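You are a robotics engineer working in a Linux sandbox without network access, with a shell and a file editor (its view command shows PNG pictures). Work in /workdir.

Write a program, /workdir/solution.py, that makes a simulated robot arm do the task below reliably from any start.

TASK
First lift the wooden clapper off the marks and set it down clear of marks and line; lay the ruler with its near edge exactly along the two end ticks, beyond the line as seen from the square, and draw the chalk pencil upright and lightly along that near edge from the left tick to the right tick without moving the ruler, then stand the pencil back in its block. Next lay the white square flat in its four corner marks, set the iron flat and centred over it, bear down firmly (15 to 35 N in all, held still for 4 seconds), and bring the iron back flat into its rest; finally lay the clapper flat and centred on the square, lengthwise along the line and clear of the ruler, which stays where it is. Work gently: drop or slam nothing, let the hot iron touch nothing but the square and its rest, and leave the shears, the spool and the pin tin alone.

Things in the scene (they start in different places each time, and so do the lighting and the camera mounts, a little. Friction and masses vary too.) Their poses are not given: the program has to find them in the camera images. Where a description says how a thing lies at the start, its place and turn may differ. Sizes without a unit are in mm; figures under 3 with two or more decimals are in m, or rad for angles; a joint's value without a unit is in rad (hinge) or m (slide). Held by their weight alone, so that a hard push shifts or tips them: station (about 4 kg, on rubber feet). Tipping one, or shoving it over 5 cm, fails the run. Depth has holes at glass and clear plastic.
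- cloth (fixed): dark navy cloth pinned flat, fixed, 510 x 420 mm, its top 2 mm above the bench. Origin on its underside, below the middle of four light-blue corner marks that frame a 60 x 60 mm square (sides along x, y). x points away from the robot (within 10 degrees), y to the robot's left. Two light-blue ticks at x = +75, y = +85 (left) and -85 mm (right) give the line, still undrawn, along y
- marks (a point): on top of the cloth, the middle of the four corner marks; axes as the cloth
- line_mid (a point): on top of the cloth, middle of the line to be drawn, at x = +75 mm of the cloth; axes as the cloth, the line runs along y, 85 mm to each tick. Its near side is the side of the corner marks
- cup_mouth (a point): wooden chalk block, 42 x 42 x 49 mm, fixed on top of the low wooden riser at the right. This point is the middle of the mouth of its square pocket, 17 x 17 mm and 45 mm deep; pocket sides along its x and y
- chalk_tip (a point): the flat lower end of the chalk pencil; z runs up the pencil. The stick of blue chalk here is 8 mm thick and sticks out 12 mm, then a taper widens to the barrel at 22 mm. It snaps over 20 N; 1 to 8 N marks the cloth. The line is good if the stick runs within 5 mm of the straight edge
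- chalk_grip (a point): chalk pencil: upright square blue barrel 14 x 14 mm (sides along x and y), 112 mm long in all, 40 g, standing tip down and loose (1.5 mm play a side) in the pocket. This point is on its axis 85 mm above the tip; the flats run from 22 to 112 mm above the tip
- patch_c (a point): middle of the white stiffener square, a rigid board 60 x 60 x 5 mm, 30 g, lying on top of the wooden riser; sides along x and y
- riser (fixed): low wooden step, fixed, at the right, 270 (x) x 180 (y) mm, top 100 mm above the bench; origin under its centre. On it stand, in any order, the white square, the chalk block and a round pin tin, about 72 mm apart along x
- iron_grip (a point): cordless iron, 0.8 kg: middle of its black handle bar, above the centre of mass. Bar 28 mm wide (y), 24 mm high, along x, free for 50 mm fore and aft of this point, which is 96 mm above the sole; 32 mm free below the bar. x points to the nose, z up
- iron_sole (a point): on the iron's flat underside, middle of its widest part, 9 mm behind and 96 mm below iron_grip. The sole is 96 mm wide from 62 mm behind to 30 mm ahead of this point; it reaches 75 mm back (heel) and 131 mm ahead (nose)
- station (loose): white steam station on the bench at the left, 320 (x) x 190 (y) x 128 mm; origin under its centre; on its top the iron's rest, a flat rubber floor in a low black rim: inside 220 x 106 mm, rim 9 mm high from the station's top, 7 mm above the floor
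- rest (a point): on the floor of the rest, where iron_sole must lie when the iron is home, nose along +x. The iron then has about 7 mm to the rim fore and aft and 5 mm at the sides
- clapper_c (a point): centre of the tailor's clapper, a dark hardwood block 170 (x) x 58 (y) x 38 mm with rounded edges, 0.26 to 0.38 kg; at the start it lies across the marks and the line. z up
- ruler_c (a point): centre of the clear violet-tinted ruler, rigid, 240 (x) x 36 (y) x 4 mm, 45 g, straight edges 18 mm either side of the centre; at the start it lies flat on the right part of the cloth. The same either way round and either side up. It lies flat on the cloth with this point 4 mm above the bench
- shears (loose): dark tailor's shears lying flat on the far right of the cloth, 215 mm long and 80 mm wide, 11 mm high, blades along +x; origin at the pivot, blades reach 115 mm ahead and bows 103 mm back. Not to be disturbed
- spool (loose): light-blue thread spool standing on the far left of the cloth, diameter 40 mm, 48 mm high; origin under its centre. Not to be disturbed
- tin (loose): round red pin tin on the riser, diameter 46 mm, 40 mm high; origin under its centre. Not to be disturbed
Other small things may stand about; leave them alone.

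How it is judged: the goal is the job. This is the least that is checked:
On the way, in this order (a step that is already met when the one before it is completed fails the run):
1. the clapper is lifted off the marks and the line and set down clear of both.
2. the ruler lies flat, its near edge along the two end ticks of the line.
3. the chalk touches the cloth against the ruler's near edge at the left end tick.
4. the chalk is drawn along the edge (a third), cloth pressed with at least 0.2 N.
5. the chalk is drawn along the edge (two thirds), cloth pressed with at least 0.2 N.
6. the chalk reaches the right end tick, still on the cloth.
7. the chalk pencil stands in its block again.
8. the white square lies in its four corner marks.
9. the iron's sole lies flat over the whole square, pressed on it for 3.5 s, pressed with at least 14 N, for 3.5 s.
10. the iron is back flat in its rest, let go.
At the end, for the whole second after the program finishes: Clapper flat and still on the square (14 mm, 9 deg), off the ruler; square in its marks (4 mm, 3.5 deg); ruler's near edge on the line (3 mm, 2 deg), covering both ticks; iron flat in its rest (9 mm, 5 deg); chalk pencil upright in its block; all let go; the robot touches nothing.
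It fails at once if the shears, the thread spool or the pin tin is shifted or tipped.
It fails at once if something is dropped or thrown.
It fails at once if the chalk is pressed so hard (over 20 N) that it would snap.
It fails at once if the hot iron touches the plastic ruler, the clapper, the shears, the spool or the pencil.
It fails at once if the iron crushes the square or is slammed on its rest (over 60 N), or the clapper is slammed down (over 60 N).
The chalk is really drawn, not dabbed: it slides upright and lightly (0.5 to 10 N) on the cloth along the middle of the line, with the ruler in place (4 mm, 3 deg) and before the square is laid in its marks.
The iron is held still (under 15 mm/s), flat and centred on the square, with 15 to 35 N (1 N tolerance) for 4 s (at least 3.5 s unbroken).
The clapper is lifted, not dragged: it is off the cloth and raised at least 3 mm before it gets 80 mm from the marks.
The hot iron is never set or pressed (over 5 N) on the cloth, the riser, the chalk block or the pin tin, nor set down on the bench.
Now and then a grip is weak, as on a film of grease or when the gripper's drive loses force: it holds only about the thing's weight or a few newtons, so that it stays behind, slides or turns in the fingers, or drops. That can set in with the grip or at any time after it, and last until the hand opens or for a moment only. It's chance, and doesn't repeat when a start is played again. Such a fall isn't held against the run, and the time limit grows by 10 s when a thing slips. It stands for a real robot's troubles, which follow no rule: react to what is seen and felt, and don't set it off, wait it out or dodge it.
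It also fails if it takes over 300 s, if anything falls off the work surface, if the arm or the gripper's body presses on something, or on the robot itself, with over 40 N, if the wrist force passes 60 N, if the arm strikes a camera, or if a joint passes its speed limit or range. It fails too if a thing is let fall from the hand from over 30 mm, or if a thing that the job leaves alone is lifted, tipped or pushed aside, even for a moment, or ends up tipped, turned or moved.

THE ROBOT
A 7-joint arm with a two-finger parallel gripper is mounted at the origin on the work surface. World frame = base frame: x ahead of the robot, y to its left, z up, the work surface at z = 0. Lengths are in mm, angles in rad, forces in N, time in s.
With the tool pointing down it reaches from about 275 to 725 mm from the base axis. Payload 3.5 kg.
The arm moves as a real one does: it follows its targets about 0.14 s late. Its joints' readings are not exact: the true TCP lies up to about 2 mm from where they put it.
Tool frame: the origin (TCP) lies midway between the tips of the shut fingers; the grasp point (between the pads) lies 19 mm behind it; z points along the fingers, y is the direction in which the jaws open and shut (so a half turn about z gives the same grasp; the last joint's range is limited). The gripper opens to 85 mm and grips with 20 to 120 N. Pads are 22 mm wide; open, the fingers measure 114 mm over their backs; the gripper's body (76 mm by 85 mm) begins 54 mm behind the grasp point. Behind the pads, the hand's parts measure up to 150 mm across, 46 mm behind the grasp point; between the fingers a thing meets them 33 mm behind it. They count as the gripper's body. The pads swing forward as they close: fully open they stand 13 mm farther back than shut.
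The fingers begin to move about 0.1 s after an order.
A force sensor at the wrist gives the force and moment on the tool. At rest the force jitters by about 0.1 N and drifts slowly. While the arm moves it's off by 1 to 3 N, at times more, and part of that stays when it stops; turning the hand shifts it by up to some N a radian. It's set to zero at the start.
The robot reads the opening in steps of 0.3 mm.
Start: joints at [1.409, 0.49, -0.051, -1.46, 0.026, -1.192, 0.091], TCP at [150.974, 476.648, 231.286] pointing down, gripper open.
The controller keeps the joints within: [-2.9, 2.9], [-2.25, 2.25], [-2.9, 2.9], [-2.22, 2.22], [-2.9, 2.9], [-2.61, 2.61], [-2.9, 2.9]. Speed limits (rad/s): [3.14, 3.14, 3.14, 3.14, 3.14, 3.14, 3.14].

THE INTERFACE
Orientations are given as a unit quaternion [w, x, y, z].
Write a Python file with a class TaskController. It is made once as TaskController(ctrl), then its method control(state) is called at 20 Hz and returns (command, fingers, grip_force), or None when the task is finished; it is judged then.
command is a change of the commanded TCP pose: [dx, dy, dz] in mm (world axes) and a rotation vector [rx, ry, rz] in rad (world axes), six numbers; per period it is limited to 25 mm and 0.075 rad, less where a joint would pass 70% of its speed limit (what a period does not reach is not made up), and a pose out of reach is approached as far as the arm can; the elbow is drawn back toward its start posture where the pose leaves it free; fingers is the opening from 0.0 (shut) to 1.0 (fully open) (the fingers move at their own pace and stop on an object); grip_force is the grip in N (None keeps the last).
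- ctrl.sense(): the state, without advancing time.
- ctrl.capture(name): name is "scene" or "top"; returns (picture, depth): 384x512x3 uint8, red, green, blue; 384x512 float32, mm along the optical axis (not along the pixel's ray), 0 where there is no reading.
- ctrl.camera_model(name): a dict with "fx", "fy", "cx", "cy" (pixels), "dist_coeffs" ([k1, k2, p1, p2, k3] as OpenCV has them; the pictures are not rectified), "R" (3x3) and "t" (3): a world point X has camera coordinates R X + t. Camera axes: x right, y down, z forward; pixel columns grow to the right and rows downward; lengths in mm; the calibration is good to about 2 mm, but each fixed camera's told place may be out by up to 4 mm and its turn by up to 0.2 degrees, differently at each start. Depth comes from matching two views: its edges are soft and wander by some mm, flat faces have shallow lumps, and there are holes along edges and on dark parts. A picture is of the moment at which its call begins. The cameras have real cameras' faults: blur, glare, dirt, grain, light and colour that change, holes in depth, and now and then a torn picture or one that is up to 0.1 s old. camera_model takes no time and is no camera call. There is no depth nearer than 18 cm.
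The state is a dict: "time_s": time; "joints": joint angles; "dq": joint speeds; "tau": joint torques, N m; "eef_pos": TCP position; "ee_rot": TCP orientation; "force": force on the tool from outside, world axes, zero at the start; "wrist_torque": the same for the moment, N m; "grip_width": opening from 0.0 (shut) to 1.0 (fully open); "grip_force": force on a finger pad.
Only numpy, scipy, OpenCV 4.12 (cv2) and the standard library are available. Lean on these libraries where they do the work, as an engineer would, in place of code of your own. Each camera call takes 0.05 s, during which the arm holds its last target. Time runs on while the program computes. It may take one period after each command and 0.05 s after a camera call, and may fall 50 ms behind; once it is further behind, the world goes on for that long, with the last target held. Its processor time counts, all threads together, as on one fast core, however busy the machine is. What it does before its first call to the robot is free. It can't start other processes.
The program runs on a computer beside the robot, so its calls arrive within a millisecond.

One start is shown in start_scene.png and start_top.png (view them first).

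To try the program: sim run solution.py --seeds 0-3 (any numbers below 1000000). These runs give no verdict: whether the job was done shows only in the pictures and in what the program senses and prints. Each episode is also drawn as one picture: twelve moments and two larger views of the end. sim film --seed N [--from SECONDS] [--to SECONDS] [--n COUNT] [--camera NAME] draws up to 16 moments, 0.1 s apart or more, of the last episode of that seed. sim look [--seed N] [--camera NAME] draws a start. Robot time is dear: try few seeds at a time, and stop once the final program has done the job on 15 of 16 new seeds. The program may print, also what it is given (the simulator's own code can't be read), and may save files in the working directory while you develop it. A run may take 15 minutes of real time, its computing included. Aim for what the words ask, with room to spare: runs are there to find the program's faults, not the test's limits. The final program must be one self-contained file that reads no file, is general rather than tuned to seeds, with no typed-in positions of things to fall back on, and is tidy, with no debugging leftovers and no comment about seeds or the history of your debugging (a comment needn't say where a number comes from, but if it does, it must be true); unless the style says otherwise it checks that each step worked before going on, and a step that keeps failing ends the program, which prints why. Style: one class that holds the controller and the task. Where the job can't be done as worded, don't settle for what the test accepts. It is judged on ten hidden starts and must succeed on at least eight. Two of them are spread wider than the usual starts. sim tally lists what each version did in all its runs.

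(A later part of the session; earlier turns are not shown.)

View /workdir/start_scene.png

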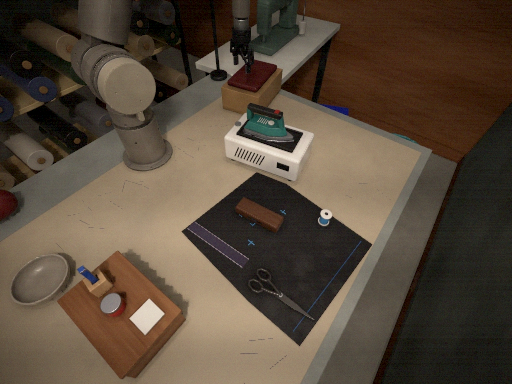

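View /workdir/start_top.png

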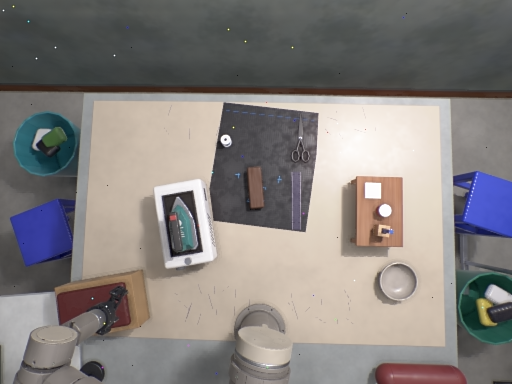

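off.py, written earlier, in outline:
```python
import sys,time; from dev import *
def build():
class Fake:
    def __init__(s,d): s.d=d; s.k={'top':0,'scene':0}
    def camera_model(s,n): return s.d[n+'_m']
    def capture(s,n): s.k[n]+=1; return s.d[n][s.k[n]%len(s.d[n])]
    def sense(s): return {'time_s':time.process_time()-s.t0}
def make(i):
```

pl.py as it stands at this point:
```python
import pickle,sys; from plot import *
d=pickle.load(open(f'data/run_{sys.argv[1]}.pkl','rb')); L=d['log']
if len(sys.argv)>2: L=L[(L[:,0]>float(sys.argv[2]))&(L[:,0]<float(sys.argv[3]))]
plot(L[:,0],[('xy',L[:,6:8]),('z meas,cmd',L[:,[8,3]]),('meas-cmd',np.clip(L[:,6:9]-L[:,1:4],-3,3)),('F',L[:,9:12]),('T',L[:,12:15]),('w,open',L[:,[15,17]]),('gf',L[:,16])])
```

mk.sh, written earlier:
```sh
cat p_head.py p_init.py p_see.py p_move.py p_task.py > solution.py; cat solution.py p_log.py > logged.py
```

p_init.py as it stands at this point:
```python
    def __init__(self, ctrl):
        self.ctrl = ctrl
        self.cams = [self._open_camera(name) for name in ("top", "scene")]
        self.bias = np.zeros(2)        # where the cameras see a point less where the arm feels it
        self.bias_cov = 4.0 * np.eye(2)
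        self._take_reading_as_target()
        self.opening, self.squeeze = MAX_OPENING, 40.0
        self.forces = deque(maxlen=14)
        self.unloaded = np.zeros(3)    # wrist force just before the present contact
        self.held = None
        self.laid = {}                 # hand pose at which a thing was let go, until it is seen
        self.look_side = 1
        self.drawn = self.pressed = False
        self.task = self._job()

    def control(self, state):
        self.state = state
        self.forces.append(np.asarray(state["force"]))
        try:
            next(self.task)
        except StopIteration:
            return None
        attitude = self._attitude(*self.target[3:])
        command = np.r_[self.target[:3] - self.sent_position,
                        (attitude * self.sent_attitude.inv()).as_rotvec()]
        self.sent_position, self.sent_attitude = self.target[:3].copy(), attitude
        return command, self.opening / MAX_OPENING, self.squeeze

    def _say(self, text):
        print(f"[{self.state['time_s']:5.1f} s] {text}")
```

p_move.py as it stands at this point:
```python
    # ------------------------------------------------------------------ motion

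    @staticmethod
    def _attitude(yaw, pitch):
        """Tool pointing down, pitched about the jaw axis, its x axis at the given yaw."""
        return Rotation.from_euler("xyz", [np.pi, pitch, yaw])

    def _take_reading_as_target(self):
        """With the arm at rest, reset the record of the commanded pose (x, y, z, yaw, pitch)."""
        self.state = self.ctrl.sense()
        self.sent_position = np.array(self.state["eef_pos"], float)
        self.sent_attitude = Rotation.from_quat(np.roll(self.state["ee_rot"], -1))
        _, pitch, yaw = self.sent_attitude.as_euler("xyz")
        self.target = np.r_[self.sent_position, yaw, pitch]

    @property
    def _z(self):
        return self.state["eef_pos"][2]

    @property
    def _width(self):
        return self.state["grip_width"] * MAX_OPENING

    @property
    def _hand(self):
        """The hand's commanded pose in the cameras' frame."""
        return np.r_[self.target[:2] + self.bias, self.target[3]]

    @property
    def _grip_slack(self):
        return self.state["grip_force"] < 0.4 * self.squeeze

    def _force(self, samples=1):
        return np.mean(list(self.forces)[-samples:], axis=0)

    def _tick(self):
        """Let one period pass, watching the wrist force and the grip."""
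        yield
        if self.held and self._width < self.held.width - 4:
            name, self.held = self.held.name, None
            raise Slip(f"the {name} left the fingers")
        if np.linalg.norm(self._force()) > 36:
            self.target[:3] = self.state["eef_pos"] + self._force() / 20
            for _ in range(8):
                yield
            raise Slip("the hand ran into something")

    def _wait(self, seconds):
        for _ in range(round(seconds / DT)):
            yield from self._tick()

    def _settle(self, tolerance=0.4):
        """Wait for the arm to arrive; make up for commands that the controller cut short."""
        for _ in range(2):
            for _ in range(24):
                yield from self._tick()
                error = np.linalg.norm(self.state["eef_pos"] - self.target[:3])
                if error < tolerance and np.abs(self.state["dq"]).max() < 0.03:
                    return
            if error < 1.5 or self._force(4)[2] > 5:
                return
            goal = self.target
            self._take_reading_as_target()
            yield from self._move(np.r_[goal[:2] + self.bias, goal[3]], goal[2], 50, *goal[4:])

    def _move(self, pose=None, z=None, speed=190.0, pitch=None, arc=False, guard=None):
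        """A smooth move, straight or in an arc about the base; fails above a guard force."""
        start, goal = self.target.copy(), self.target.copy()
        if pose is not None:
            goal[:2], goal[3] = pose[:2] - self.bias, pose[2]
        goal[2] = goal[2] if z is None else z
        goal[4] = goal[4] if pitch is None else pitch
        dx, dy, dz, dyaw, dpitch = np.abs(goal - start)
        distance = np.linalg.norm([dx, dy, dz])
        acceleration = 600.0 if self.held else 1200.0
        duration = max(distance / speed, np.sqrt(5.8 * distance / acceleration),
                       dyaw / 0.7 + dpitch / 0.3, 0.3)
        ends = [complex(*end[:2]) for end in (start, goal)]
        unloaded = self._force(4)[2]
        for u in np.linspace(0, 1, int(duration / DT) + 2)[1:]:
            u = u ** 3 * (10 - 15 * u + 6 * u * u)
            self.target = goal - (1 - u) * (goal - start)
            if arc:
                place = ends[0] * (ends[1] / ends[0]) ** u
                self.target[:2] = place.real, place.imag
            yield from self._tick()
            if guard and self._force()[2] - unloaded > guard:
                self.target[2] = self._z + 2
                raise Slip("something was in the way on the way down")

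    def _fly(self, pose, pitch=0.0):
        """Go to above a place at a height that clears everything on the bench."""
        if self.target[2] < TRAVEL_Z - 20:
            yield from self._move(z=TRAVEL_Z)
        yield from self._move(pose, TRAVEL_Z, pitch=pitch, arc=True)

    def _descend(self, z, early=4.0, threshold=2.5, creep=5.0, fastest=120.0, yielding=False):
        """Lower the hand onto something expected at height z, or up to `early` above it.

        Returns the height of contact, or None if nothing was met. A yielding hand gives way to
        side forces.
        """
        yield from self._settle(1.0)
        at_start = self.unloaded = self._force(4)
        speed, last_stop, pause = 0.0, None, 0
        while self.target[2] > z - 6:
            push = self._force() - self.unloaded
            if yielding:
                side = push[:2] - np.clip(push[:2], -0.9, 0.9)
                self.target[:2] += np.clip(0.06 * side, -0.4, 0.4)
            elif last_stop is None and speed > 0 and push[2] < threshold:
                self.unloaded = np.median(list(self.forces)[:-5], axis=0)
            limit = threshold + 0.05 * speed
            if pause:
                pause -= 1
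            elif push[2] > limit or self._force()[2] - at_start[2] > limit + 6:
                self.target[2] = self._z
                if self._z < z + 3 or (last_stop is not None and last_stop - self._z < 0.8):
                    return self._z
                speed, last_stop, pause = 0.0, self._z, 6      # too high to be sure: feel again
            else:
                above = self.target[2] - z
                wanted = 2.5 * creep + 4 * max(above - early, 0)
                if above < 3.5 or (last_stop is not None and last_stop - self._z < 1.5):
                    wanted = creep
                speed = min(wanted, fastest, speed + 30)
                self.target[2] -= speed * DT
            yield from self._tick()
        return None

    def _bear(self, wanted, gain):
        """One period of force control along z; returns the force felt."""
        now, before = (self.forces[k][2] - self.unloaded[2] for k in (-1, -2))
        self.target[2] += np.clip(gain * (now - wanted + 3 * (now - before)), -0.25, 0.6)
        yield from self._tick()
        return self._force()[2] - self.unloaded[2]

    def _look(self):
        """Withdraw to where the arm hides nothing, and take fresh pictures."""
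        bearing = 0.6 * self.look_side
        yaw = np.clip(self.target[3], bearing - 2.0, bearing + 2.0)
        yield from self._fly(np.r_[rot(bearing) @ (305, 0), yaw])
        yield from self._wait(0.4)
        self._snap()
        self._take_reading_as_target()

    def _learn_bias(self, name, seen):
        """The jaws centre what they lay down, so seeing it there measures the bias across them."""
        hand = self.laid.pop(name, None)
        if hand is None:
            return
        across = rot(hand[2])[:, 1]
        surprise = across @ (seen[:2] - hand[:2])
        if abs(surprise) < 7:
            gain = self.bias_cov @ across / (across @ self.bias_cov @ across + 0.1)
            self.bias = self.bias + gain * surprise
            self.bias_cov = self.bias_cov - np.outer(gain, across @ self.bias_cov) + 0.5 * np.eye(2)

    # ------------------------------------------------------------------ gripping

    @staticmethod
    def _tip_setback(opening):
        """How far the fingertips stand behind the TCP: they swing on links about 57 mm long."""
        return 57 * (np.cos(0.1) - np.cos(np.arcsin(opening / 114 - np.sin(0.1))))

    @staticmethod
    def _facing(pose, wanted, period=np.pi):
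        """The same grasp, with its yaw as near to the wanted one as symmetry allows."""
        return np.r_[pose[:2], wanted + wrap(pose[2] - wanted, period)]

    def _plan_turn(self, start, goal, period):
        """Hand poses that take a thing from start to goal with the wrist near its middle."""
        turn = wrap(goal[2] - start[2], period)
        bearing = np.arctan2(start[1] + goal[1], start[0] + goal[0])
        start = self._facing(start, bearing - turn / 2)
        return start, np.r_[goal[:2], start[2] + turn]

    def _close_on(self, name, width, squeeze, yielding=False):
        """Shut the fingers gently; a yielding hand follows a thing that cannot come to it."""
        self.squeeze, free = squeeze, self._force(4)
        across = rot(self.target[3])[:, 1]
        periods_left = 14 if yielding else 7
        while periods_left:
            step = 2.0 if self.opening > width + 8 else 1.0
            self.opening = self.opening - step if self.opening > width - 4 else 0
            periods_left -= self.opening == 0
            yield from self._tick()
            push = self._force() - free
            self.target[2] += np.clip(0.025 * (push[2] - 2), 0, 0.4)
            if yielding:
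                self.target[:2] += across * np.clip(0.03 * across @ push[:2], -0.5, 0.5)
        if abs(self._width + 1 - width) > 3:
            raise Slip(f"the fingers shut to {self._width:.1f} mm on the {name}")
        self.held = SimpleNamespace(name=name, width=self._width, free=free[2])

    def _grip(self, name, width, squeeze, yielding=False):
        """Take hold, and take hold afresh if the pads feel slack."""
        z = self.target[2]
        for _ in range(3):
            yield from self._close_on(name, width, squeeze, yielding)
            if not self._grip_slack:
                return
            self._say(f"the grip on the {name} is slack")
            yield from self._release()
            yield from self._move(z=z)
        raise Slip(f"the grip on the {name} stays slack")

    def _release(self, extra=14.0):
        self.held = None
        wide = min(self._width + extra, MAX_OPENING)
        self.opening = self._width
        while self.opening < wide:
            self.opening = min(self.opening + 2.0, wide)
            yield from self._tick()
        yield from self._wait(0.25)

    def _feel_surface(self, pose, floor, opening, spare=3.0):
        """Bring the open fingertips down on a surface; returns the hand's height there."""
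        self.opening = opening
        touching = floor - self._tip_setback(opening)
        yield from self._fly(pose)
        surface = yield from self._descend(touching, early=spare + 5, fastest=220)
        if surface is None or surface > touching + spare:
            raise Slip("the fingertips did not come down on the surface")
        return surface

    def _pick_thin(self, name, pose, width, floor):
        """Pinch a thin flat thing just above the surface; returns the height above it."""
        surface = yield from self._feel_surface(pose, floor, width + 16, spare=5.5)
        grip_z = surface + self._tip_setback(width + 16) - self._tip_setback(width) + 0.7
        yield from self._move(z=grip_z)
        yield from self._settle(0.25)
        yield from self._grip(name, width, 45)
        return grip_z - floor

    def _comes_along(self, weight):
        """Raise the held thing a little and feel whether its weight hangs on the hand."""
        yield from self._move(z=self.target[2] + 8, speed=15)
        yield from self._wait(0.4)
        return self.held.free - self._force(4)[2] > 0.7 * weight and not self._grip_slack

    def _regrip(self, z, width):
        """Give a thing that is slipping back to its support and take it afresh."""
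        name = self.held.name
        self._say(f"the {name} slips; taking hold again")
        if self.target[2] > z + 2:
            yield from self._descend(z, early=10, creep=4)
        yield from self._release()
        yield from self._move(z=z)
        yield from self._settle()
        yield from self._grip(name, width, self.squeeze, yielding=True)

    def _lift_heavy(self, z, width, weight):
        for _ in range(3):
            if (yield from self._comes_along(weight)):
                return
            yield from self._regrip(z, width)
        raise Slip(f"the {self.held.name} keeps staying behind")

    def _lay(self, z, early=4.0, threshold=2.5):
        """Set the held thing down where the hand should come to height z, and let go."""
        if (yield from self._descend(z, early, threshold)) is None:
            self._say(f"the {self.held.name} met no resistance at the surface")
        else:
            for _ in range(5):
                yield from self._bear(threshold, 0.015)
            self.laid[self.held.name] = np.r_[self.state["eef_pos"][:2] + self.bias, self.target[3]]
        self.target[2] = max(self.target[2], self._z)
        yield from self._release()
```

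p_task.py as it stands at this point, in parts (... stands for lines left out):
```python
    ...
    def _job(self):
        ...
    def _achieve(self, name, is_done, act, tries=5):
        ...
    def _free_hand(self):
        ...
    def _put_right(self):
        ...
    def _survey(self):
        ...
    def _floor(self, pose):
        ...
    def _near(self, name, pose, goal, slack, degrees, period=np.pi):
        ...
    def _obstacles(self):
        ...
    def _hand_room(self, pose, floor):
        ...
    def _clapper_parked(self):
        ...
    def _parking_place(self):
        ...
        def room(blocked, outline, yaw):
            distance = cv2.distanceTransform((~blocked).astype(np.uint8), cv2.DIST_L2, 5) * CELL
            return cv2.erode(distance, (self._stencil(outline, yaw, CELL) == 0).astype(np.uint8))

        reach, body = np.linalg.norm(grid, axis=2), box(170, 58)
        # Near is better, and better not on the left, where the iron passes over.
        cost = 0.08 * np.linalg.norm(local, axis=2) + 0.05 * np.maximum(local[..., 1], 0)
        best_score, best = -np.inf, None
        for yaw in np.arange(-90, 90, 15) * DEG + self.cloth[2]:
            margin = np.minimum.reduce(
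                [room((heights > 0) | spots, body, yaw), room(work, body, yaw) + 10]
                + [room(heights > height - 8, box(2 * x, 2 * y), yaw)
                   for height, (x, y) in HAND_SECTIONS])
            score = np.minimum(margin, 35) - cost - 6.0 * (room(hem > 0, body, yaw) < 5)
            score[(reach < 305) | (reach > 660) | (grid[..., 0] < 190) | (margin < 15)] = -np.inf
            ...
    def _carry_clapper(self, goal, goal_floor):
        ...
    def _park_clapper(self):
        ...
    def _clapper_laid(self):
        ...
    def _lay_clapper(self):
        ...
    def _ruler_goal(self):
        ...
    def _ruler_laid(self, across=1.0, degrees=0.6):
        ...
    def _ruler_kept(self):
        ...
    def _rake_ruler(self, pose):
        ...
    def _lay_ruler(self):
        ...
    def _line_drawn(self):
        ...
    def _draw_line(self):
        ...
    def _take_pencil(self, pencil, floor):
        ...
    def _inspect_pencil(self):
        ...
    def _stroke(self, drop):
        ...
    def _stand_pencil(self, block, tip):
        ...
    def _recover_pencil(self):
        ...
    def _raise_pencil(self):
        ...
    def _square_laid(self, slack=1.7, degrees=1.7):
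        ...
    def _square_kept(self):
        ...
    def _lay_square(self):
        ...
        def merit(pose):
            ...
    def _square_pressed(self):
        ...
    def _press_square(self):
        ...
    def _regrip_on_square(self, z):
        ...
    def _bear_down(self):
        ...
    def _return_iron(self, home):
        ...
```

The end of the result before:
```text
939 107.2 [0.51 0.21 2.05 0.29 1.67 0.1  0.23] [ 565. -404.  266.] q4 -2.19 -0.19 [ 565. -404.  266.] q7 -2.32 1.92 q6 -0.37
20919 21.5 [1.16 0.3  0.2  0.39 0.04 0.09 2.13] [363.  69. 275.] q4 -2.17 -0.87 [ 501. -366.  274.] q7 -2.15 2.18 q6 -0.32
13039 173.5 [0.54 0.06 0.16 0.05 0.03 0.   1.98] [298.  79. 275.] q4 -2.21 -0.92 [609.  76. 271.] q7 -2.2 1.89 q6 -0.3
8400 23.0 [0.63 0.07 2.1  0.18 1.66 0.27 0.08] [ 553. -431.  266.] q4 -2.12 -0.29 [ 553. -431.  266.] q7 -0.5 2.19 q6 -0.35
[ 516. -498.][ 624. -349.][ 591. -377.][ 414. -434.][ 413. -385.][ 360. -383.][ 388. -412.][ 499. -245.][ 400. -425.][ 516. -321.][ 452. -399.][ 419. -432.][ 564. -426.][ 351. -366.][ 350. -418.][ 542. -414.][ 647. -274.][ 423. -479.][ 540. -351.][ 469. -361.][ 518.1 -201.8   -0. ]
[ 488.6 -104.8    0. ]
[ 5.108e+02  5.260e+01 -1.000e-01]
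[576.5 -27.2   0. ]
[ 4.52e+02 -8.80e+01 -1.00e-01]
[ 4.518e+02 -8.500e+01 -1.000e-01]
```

```bash
cd /workdir; python3 - <<'E'
import pickle,glob,numpy as np
L=np.vstack([pickle.load(open(f'data/run_{t}.pkl','rb'))['log'][:,:25] for t in (939,20919,13039,8400,37095,30467)]); L=L[np.abs(L[:,5])<.01]
r2=L[:,6]**2+L[:,7]**2; z=L[:,8]; A=np.c_[np.ones(len(z)),np.cos(L[:,21]),-2*z]; s=np.linalg.lstsq(A,r2+z*z,rcond=None)[0]; h=s[2]
print('h',h,'D',np.sqrt(s[0]+h*h+s[1]),'res',np.std(A@s-r2-z*z)/1200, [np.sqrt(s[0]+h*h+s[1]*np.cos(q)).round() for q in (.2,.3,.5,2.2,2.15)]); k=L[:,21].argmin(); print(L[k,6:9],L[:,21].max())
E
```

```text
h 24.242549602421075 D 775.9724130663369 res 10.494651192338862 [np.float64(772.0), np.float64(767.0), np.float64(750.0), np.float64(304.0), np.float64(325.0)]
[ 271.26108627 -158.25139399   26.92609991] -0.18633412486614037
```

```bash
cd /workdir; python3 - <<'E'
import pickle,glob,numpy as np
L=np.vstack([pickle.load(open(f'data/run_{t}.pkl','rb'))['log'][:,:25] for t in (939,20919,13039,8400,37095,30467)]); L=L[np.abs(L[:,5])<.01]
r2=L[:,6]**2+L[:,7]**2; z=L[:,8]; A=np.c_[np.ones(len(z)),np.cos(L[:,21]),np.sin(L[:,21]),-2*z]; s=np.linalg.lstsq(A,r2+z*z,rcond=None)[0]; h=s[3]
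print('h',h,'res',np.std(A@s-r2-z*z)/1200, [(q,np.sqrt(s[0]+h*h+s[1]*np.cos(q)+s[2]*np.sin(q)).round()) for q in (0,-.2,-.3,-.4,-.5,-.6,-.8,-2.15,-2.2)])
for t in (939,37095):
  L=pickle.load(open(f'data/run_{t}.pkl','rb'))['log']; k=L[:,21].argmax()
  np.set_printoptions(suppress=True,precision=2,linewidth=200)
  M=L[k-20:k+30:3]; print(np.c_[M[:,0],np.hypot(M[:,1],M[:,2]),M[:,3],np.hypot(M[:,6],M[:,7]),M[:,8],M[:,18:25]])
E
```

```text
h 25.267915046229938 res 10.290135150271908 [(0, np.float64(791.0)), (-0.2, np.float64(784.0)), (-0.3, np.float64(777.0)), (-0.4, np.float64(768.0)), (-0.5, np.float64(757.0)), (-0.6, np.float64(745.0)), (-0.8, np.float64(714.0)), (-2.15, np.float64(334.0)), (-2.2, np.float64(315.0))]
[[106.22 568.04 274.98 527.85 272.     0.     0.58  -0.2   -1.21   0.11  -1.36  -0.8 ]
 [106.37 599.7  274.99 560.74 271.14  -0.12   0.66  -0.16  -1.08   0.1   -1.42  -0.78]
 [106.52 628.77 274.99 592.66 270.45  -0.24   0.73  -0.12  -0.94   0.08  -1.48  -0.75]
 [106.67 654.06 274.99 622.27 269.77  -0.34   0.8   -0.07  -0.8    0.05  -1.55  -0.72]
 [106.82 674.62 275.   648.4  269.17  -0.43   0.87  -0.01  -0.65   0.01  -1.63  -0.7 ]
 [106.97 689.89 275.   670.09 268.81  -0.5    0.95   0.06  -0.48  -0.05  -1.72  -0.67]
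 [107.12 699.85 275.   686.89 269.46  -0.55   1.03   0.18  -0.29  -0.16  -1.84  -0.66]
 [107.27 705.07 275.   697.81 262.27  -0.6    1.05   0.45  -0.2   -0.41  -1.92  -0.64]
 [107.42 706.8  275.   701.26 264.59  -0.68   1.     0.67  -0.29  -0.58  -1.92  -0.6 ]
 [107.57 706.92 275.   704.01 266.52  -0.72   0.97   0.76  -0.35  -0.64  -1.91  -0.58]
 [107.72 706.92 275.   704.38 266.47  -0.75   0.96   0.79  -0.4   -0.65  -1.89  -0.56]
 [107.87 706.92 275.   704.69 269.62  -0.76   0.94   0.81  -0.44  -0.66  -1.88  -0.54]
 [108.02 706.92 275.   705.07 273.24  -0.77   0.93   0.83  -0.47  -0.66  -1.87  -0.53]
 [108.17 706.92 275.   705.11 274.17  -0.78   0.92   0.84  -0.48  -0.67  -1.87  -0.52]
 [108.32 706.92 275.   705.14 274.55  -0.79   0.91   0.85  -0.5   -0.67  -1.86  -0.52]
 [108.47 706.92 275.   705.16 274.75  -0.79   0.91   0.86  -0.51  -0.68  -1.86  -0.51]
 [108.62 706.92 275.   705.17 274.83  -0.8    0.91   0.87  -0.51  -0.68  -1.86  -0.51]]
[[ 99.93 566.59 274.98 521.8  271.99   0.15   0.55  -0.15  -1.25   0.08  -1.35  -1.04]
 [100.08 601.72 274.99 558.61 271.23   0.03   0.63  -0.11  -1.11   0.07  -1.41  -1.04]
 [100.23 633.33 274.99 594.07 270.41  -0.08   0.71  -0.06  -0.96   0.04  -1.48  -1.04]
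 [100.38 659.83 274.99 626.46 269.64  -0.17   0.79  -0.    -0.8    0.    -1.56  -1.03]
 [100.53 680.02 275.   654.14 268.99  -0.25   0.87   0.06  -0.64  -0.05  -1.64  -1.02]
 [100.68 693.48 275.   675.87 268.61  -0.3    0.95   0.15  -0.46  -0.12  -1.74  -1.01]
 [100.83 700.66 275.   691.37 268.64  -0.34   1.03   0.28  -0.27  -0.26  -1.87  -1.02]
 [100.98 703.07 275.   699.79 262.59  -0.39   1.03   0.54  -0.23  -0.48  -1.92  -1.  ]
 [101.13 703.25 275.   701.45 265.53  -0.44   0.99   0.67  -0.3   -0.57  -1.91  -0.97]
 [101.28 703.25 275.   702.21 266.73  -0.47   0.97   0.7   -0.36  -0.59  -1.89  -0.95]
 [101.43 703.25 275.   702.18 267.55  -0.48   0.95   0.72  -0.4   -0.6   -1.88  -0.94]
 [101.58 703.25 275.   702.59 272.24  -0.5    0.94   0.74  -0.43  -0.6   -1.87  -0.93]
 [101.73 703.25 275.   702.67 274.06  -0.51   0.93   0.76  -0.46  -0.61  -1.86  -0.92]
 [101.88 703.25 275.   702.67 274.51  -0.51   0.92   0.77  -0.47  -0.61  -1.86  -0.91]
 [102.03 703.25 275.   702.69 274.8   -0.52   0.91   0.78  -0.48  -0.62  -1.85  -0.91]
 [102.18 703.25 275.   702.69 274.92  -0.53   0.91   0.79  -0.5   -0.62  -1.85  -0.9 ]
 [102.33 703.25 273.5  702.7  274.95  -0.53   0.91   0.79  -0.5   -0.62  -1.85  -0.9 ]]
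```

```bash
cd /workdir; python3 - <<'E'
s=open('p_init.py').read()
s=s.replace('''        attitude = self._attitude(*self.target[3:])
        command = np.r_[self.target[:3] - self.sent_position,''','''        position, attitude = self._within_reach(self.target[:3]), self._attitude(*self.target[3:])
        command = np.r_[position - self.sent_position,''').replace("= self.target[:3].copy(), attitude","= position, attitude")
open('p_init.py','w').write(s)
s=open('p_move.py').read()
s=s.replace('''    def _take_reading_as_target''','''    @staticmethod
    def _within_reach(position):
        """High up the arm reaches less far, so far targets are drawn in as they rise."""
        limit = np.interp(position[2], (170, 215, TRAVEL_Z), (745, 725, 678))
        return np.r_[position[:2] * min(1, limit / np.linalg.norm(position[:2])), position[2]]

    def _take_reading_as_target''')
s=s.replace('''self.state["eef_pos"] - self.target[:3])''','''self.state["eef_pos"] - self.sent_position)''')
s=s.replace('''        acceleration = 600.0''','''        ends = [complex(*end[:2]) for end in (start, goal)]
        wrist_turn = abs(goal[3] - start[3] - np.angle(ends[1] / ends[0]))
        acceleration = 600.0''').replace('''                       dyaw / 0.7 + (dpitch + droll) / 0.3, 0.3)
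        ends = [complex(*end[:2]) for end in (start, goal)]
''','''                       max(dyaw / 0.7, wrist_turn / 0.9) + (dpitch + droll) / 0.3, 0.3)
''')
open('p_move.py','w').write(s)
s=open('p_task.py').read().replace("(reach < 305)","(reach < 322)"); open('p_task.py','w').write(s)
E
sh mk.sh; python3 - <<'E'
from off import *
for i in range(20):
    c=make(i); c.clapper=c._find_clapper(); c.ruler=c._find_ruler(); p=c._parking_place(); print(p[:2],to_local(c.cloth,p[:2]).round(),end='; ')
E
echo; cat > summ.sh <<'E'
grep -v "snap\|drawn, pic\|is off by\|tip is\|\] laying the [a-z]*$\|\] pressing$\|\] clearing the marks$\|\] drawing the line$" $1 | sed 's/(forces smoothed.*limit)//'
E
sim run logged.py --seeds 10,14,16,23-27 > /tmp/o; sh summ.sh /tmp/o
```

```text
[ 195. -260.] [-206. -168.]; [375. -55.] [-180.   -3.]; [370. -20.] [-181.   -1.]; [ 275. -170.] [-203. -123.]; [ 230. -230.] [-190. -233.]; [325. -40.] [-184.  -22.]; [350.  -5.] [-199. -118.]; [325. -15.] [-184. -113.]; [310. -90.] [-195. -171.]; [385.  10.] [-180.   -4.]; [395. -10.] [-181.    3.]; [ 255. -200.] [-179. -141.]; [355.   5.] [-197.  -96.]; [ 190. -260.] [-258. -262.]; [ 245. -210.] [-195.  -82.]; [ 290. -140.] [-196. -162.]; [360. -10.] [-184.  -90.]; [400. -55.] [-179.   -1.]; [ 220. -240.] [-187. -254.]; [515. 245.] [ 27. 205.]; 
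seed 10: ran (178.4 s, 2.95 s of it while the program computed)
  peaks : {'wrist_N': 23.42, 'joint_speed': 0.55}
  printed:
    [ 75.4 s] drew 172 mm with 3.1 to 5.2 N
    [140.1 s] pressed for 4.2 s with 19.1 to 30.0 N
    [176.8 s] done
    LOG 14985 bias [-0.03 -1.65] [('cla', -0.0), ('-', 0.7), ('rul', 0.7), ('pen', -3.4), ('pen', -1.6), ('-', 0.9), ('squ', 0.6), ('iro', -0.3), ('iro', 0.2), ('cla', 0.9)]
seed 14: ran (195.46 s, 3.06 s of it while the program computed)
  peaks : {'wrist_N': 22.55, 'joint_speed': 0.55}
  printed:
    [ 92.0 s] drew 172 mm with 3.2 to 4.9 N
    [156.9 s] pressed for 4.2 s with 19.6 to 29.5 N
    [193.9 s] done
    LOG 7038 bias [-2.45 -0.27] [('cla', 6.1), ('-', 0.5), ('rul', 0.6), ('-', 0.6), ('rul', 0.4), ('pen', 1.3), ('pen', 2.1), ('-', 0.8), ('squ', 0.3), ('iro', -0.1), ('iro', 0.8), ('cla', 0.6)]
seed 16: ran (189.32 s, 2.97 s of it while the program computed)
  peaks : {'wrist_N': 22.9, 'joint_speed': 0.54}
  printed:
    [ 74.0 s] drew 172 mm with 3.5 to 5.2 N
    [151.4 s] pressed for 4.2 s with 20.1 to 30.4 N
    [187.7 s] done
    LOG 37095 bias [-0.63 -2.26] [('cla', 0.1), ('-', 0.6), ('rul', 0.8), ('pen', -3.2), ('pen', 1.3), ('-', 1.3), ('squ', 0.2), ('-', 0.6), ('squ', 0.6), ('iro', -0.0), ('iro', 0.5), ('cla', 0.9)]
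seed 23: ran (201.64 s, 3.04 s of it while the program computed)
  peaks : {'wrist_N': 22.2, 'joint_speed': 0.56}
  printed:
    [ 75.0 s] drew 172 mm with -0.7 to 9.1 N
    [123.4 s] the grip on the square is slack
    [125.4 s] the grip on the square is slack
    [140.4 s] the iron slips; taking hold again
    [159.8 s] pressed for 4.2 s with 19.7 to 29.1 N
    [200.0 s] done
    LOG 1163 bias [-0.7  -2.23] [('cla', 0.2), ('-', 0.3), ('rul', 1.1), ('pen', 0.9), ('pen', -0.4), ('-', 1.0), ('squ', 0.1), ('-', 0.4), ('squ', 0.7), ('iro', 8.2), ('iro', -0.6), ('iro', 0.4), ('cla', 0.7)]
seed 24: ran (188.56 s, 3.11 s of it while the program computed)
  peaks : {'wrist_N': 22.62, 'joint_speed': 0.54}
  printed:
    [ 88.2 s] drew 172 mm with 3.3 to 5.0 N
    [150.3 s] pressed for 4.2 s with 19.1 to 29.6 N
    [187.0 s] done
    LOG 21394 bias [-2.36  1.51] [('cla', 0.1), ('-', 0.5), ('rul', 0.8), ('-', 0.8), ('rul', 0.3), ('pen', 2.2), ('pen', 2.1), ('-', 0.9), ('squ', 0.3), ('iro', -0.4), ('iro', 0.2), ('cla', 1.0)]
seed 25: ran (222.34 s, 3.19 s of it while the program computed)
  peaks : {'wrist_N': 22.25, 'joint_speed': 0.55}
  printed:
    [ 54.1 s] the grip on the ruler is slack
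       WEAK pencil 73.6417
       weak ends 73.7917
    [ 94.1 s] drew 172 mm with 3.4 to 5.2 N
    [130.5 s] the grip on the square is slack
    [182.6 s] pressed for 4.2 s with 19.2 to 29.0 N
    [220.7 s] done
    LOG 24283 bias [-1.3  -2.94] [('cla', -0.0), ('-', 0.5), ('rul', 0.6), ('-', 0.6), ('rul', 0.4), ('pen', 2.5), ('pen', 3.3), ('-', 1.3), ('squ', -0.2), ('-', 0.3), ('squ', 0.6), ('iro', -0.1), ('iro', 0.8), ('cla', 0.8)]
seed 26: ran (193.87 s, 3.12 s of it while the program computed)
  peaks : {'wrist_N': 22.99, 'joint_speed': 0.44}
  printed:
    [ 89.4 s] drew 172 mm with 3.3 to 5.8 N
    [154.5 s] pressed for 4.2 s with 19.8 to 29.7 N
    [192.3 s] done
    LOG 8393 bias [-1.32 -0.84] [('cla', 0.7), ('-', 0.5), ('rul', 0.8), ('-', 0.8), ('rul', 0.4), ('pen', 1.6), ('pen', 2.1), ('-', 0.9), ('squ', 0.4), ('iro', -0.5), ('iro', 0.4), ('cla', 0.2)]
seed 27: ran (182.37 s, 2.77 s of it while the program computed)
  peaks : {'wrist_N': 22.63, 'joint_speed': 0.54}
  printed:
    [ 33.2 s] the grip on the ruler is slack
    [ 77.4 s] drew 172 mm with 3.5 to 5.2 N
    [142.2 s] pressed for 4.2 s with 19.1 to 29.6 N
    [180.8 s] done
    LOG 9961 bias [ 0.45 -0.59] [('cla', 0.0), ('-', 0.5), ('rul', 0.8), ('pen', 0.2), ('pen', 2.1), ('-', 0.9), ('squ', 0.4), ('iro', -0.5), ('iro', 0.3), ('cla', 0.7)]
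8 run
```

```bash
cd /workdir; sed -n '/^seed 23/,/LOG/p' /tmp/o; grep -A1 "drew" /tmp/o | grep -c tip; grep -B1 "drew\|done" /tmp/o | grep -c ruler; awk '/^seed/{print $1,$2} /ruler is off/{printf "%s %s %s | ",$(NF-5),$(NF-4),$(NF-1)} /LOG/{print ""}' /tmp/o | head -16; python3 pl.py 1163 55 78; cp /tmp/p.png /tmp/p1.png; python3 pl.py 1163 136 182
```

View /tmp/p1.png

View /tmp/p.png

```text
seed 23: ran (201.64 s, 3.04 s of it while the program computed)
  peaks (forces smoothed over 0.04 s; joint_speed as a share of its limit): {'wrist_N': 22.2, 'joint_speed': 0.56}
  printed:
    [  1.9 s] clearing the marks
    [ 24.9 s] laying the ruler
    [ 45.3 s] the ruler is off by -1.2, 0.1 mm and 0.1 deg
    [ 45.3 s] drawing the line
    [ 45.3 s] the ruler is off by -1.2, 0.1 mm and 0.1 deg
       snap 3
    [ 56.2 s] the chalk's tip is -2.8 mm ahead and 64.8 mm down
    [ 75.0 s] drew 172 mm with -0.7 to 9.1 N
       snap 4
    [ 78.5 s] the chalk's tip is -2.8 mm ahead and 66.4 mm down
    [ 95.2 s] the ruler is off by -1.3, 0.0 mm and 0.1 deg
    [ 95.2 s] laying the square
    [115.9 s] the square is off by 2.1, -2.4 mm and 0.1 deg
    [115.9 s] laying the square
    [123.4 s] the grip on the square is slack
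    [125.4 s] the grip on the square is slack
    [134.1 s] the square is off by -0.4, 0.2 mm and -0.3 deg
    [134.1 s] the iron is off by -0.9, -1.1 mm and 1.4 deg
    [134.1 s] pressing
    [134.1 s] the ruler is off by -1.1, 0.0 mm and 0.1 deg
    [134.1 s] the square is off by -0.4, 0.2 mm and -0.3 deg
    [140.4 s] the iron slips; taking hold again
    [159.8 s] pressed for 4.2 s with 19.7 to 29.1 N
    [178.0 s] the iron is off by -2.7, -1.8 mm and 1.4 deg
    [178.0 s] laying the clapper
    [178.0 s] the ruler is off by -1.0, 0.0 mm and 0.1 deg
    [178.0 s] the square is off by -0.4, 0.2 mm and -0.3 deg
    [200.0 s] the clapper is off by -1.3, -0.5 mm and 0.3 deg
    [200.0 s] the ruler is off by -1.4, 0.0 mm and 0.1 deg
    [200.0 s] done
    LOG 1163 bias [-0.7  -2.23] [('cla', 0.2), ('-', 0.3), ('rul', 1.1), ('pen', 0.9), ('pen', -0.4), ('-', 1.0), ('squ', 0.1), ('-', 0.4), ('squ', 0.7), ('iro', 8.2), ('iro', -0.6), ('iro', 0.4), ('cla', 0.7)]
seed 23 drawn, picture: /workdir/pics/film_55_23.png
seed 24 drawn, picture: /workdir/pics/film_55_24.png
seed 25 drawn, picture: /workdir/pics/film_55_25.png
seed 26 drawn, picture: /workdir/pics/film_55_26.png
seed 27 drawn, picture: /workdir/pics/film_55_27.png
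8 run
0
8
seed 10:
-0.6, -0.4 0.0 | -0.6, -0.4 0.0 | -0.6, -0.4 0.0 | -0.7, -0.4 0.0 | -0.6, -0.4 0.0 | -0.6, -0.4 0.0 | 
seed 14:
3.8, 2.4 0.0 | -0.2, -0.2 -0.0 | -0.2, -0.2 -0.0 | -0.1, -0.2 -0.0 | -0.2, -0.2 -0.0 | 0.0, -0.2 -0.0 | -0.0, -0.2 -0.0 | 
seed 16:
-0.7, 0.2 0.3 | -0.7, 0.2 0.3 | -0.7, 0.2 0.3 | -0.5, 0.2 0.3 | -0.8, 0.2 0.3 | -1.0, 0.2 0.3 | 
seed 23:
-1.2, 0.1 0.1 | -1.2, 0.1 0.1 | -1.3, 0.0 0.1 | -1.1, 0.0 0.1 | -1.0, 0.0 0.1 | -1.4, 0.0 0.1 | 
seed 24:
4.2, 2.0 -0.1 | 0.5, -0.0 0.1 | 0.5, -0.0 0.1 | -0.0, -0.0 0.1 | 0.1, -0.0 0.1 | 0.4, -0.0 0.1 | 0.2, -0.0 0.1 | 
seed 25:
-0.7, 1.2 0.0 | -0.4, -0.9 -0.3 | -0.4, -0.9 -0.3 | -0.5, -0.9 -0.3 | -0.6, -0.9 -0.3 | -0.5, -0.9 -0.3 | -0.4, -0.9 -0.3 | 
seed 26:
0.6, 1.0 -0.1 | 0.5, -0.1 0.0 | 0.5, -0.1 0.0 | 0.4, -0.1 0.0 | 0.4, -0.1 0.0 | 0.5, -0.1 0.0 | 0.6, -0.1 0.0 | 
seed 27:
-0.4, -0.9 -0.0 | -0.4, -0.9 -0.0 | -0.5, -0.9 -0.0 | -0.4, -0.9 -0.0 | -0.4, -0.9 -0.0 | -0.3, -0.9 -0.0 |
```

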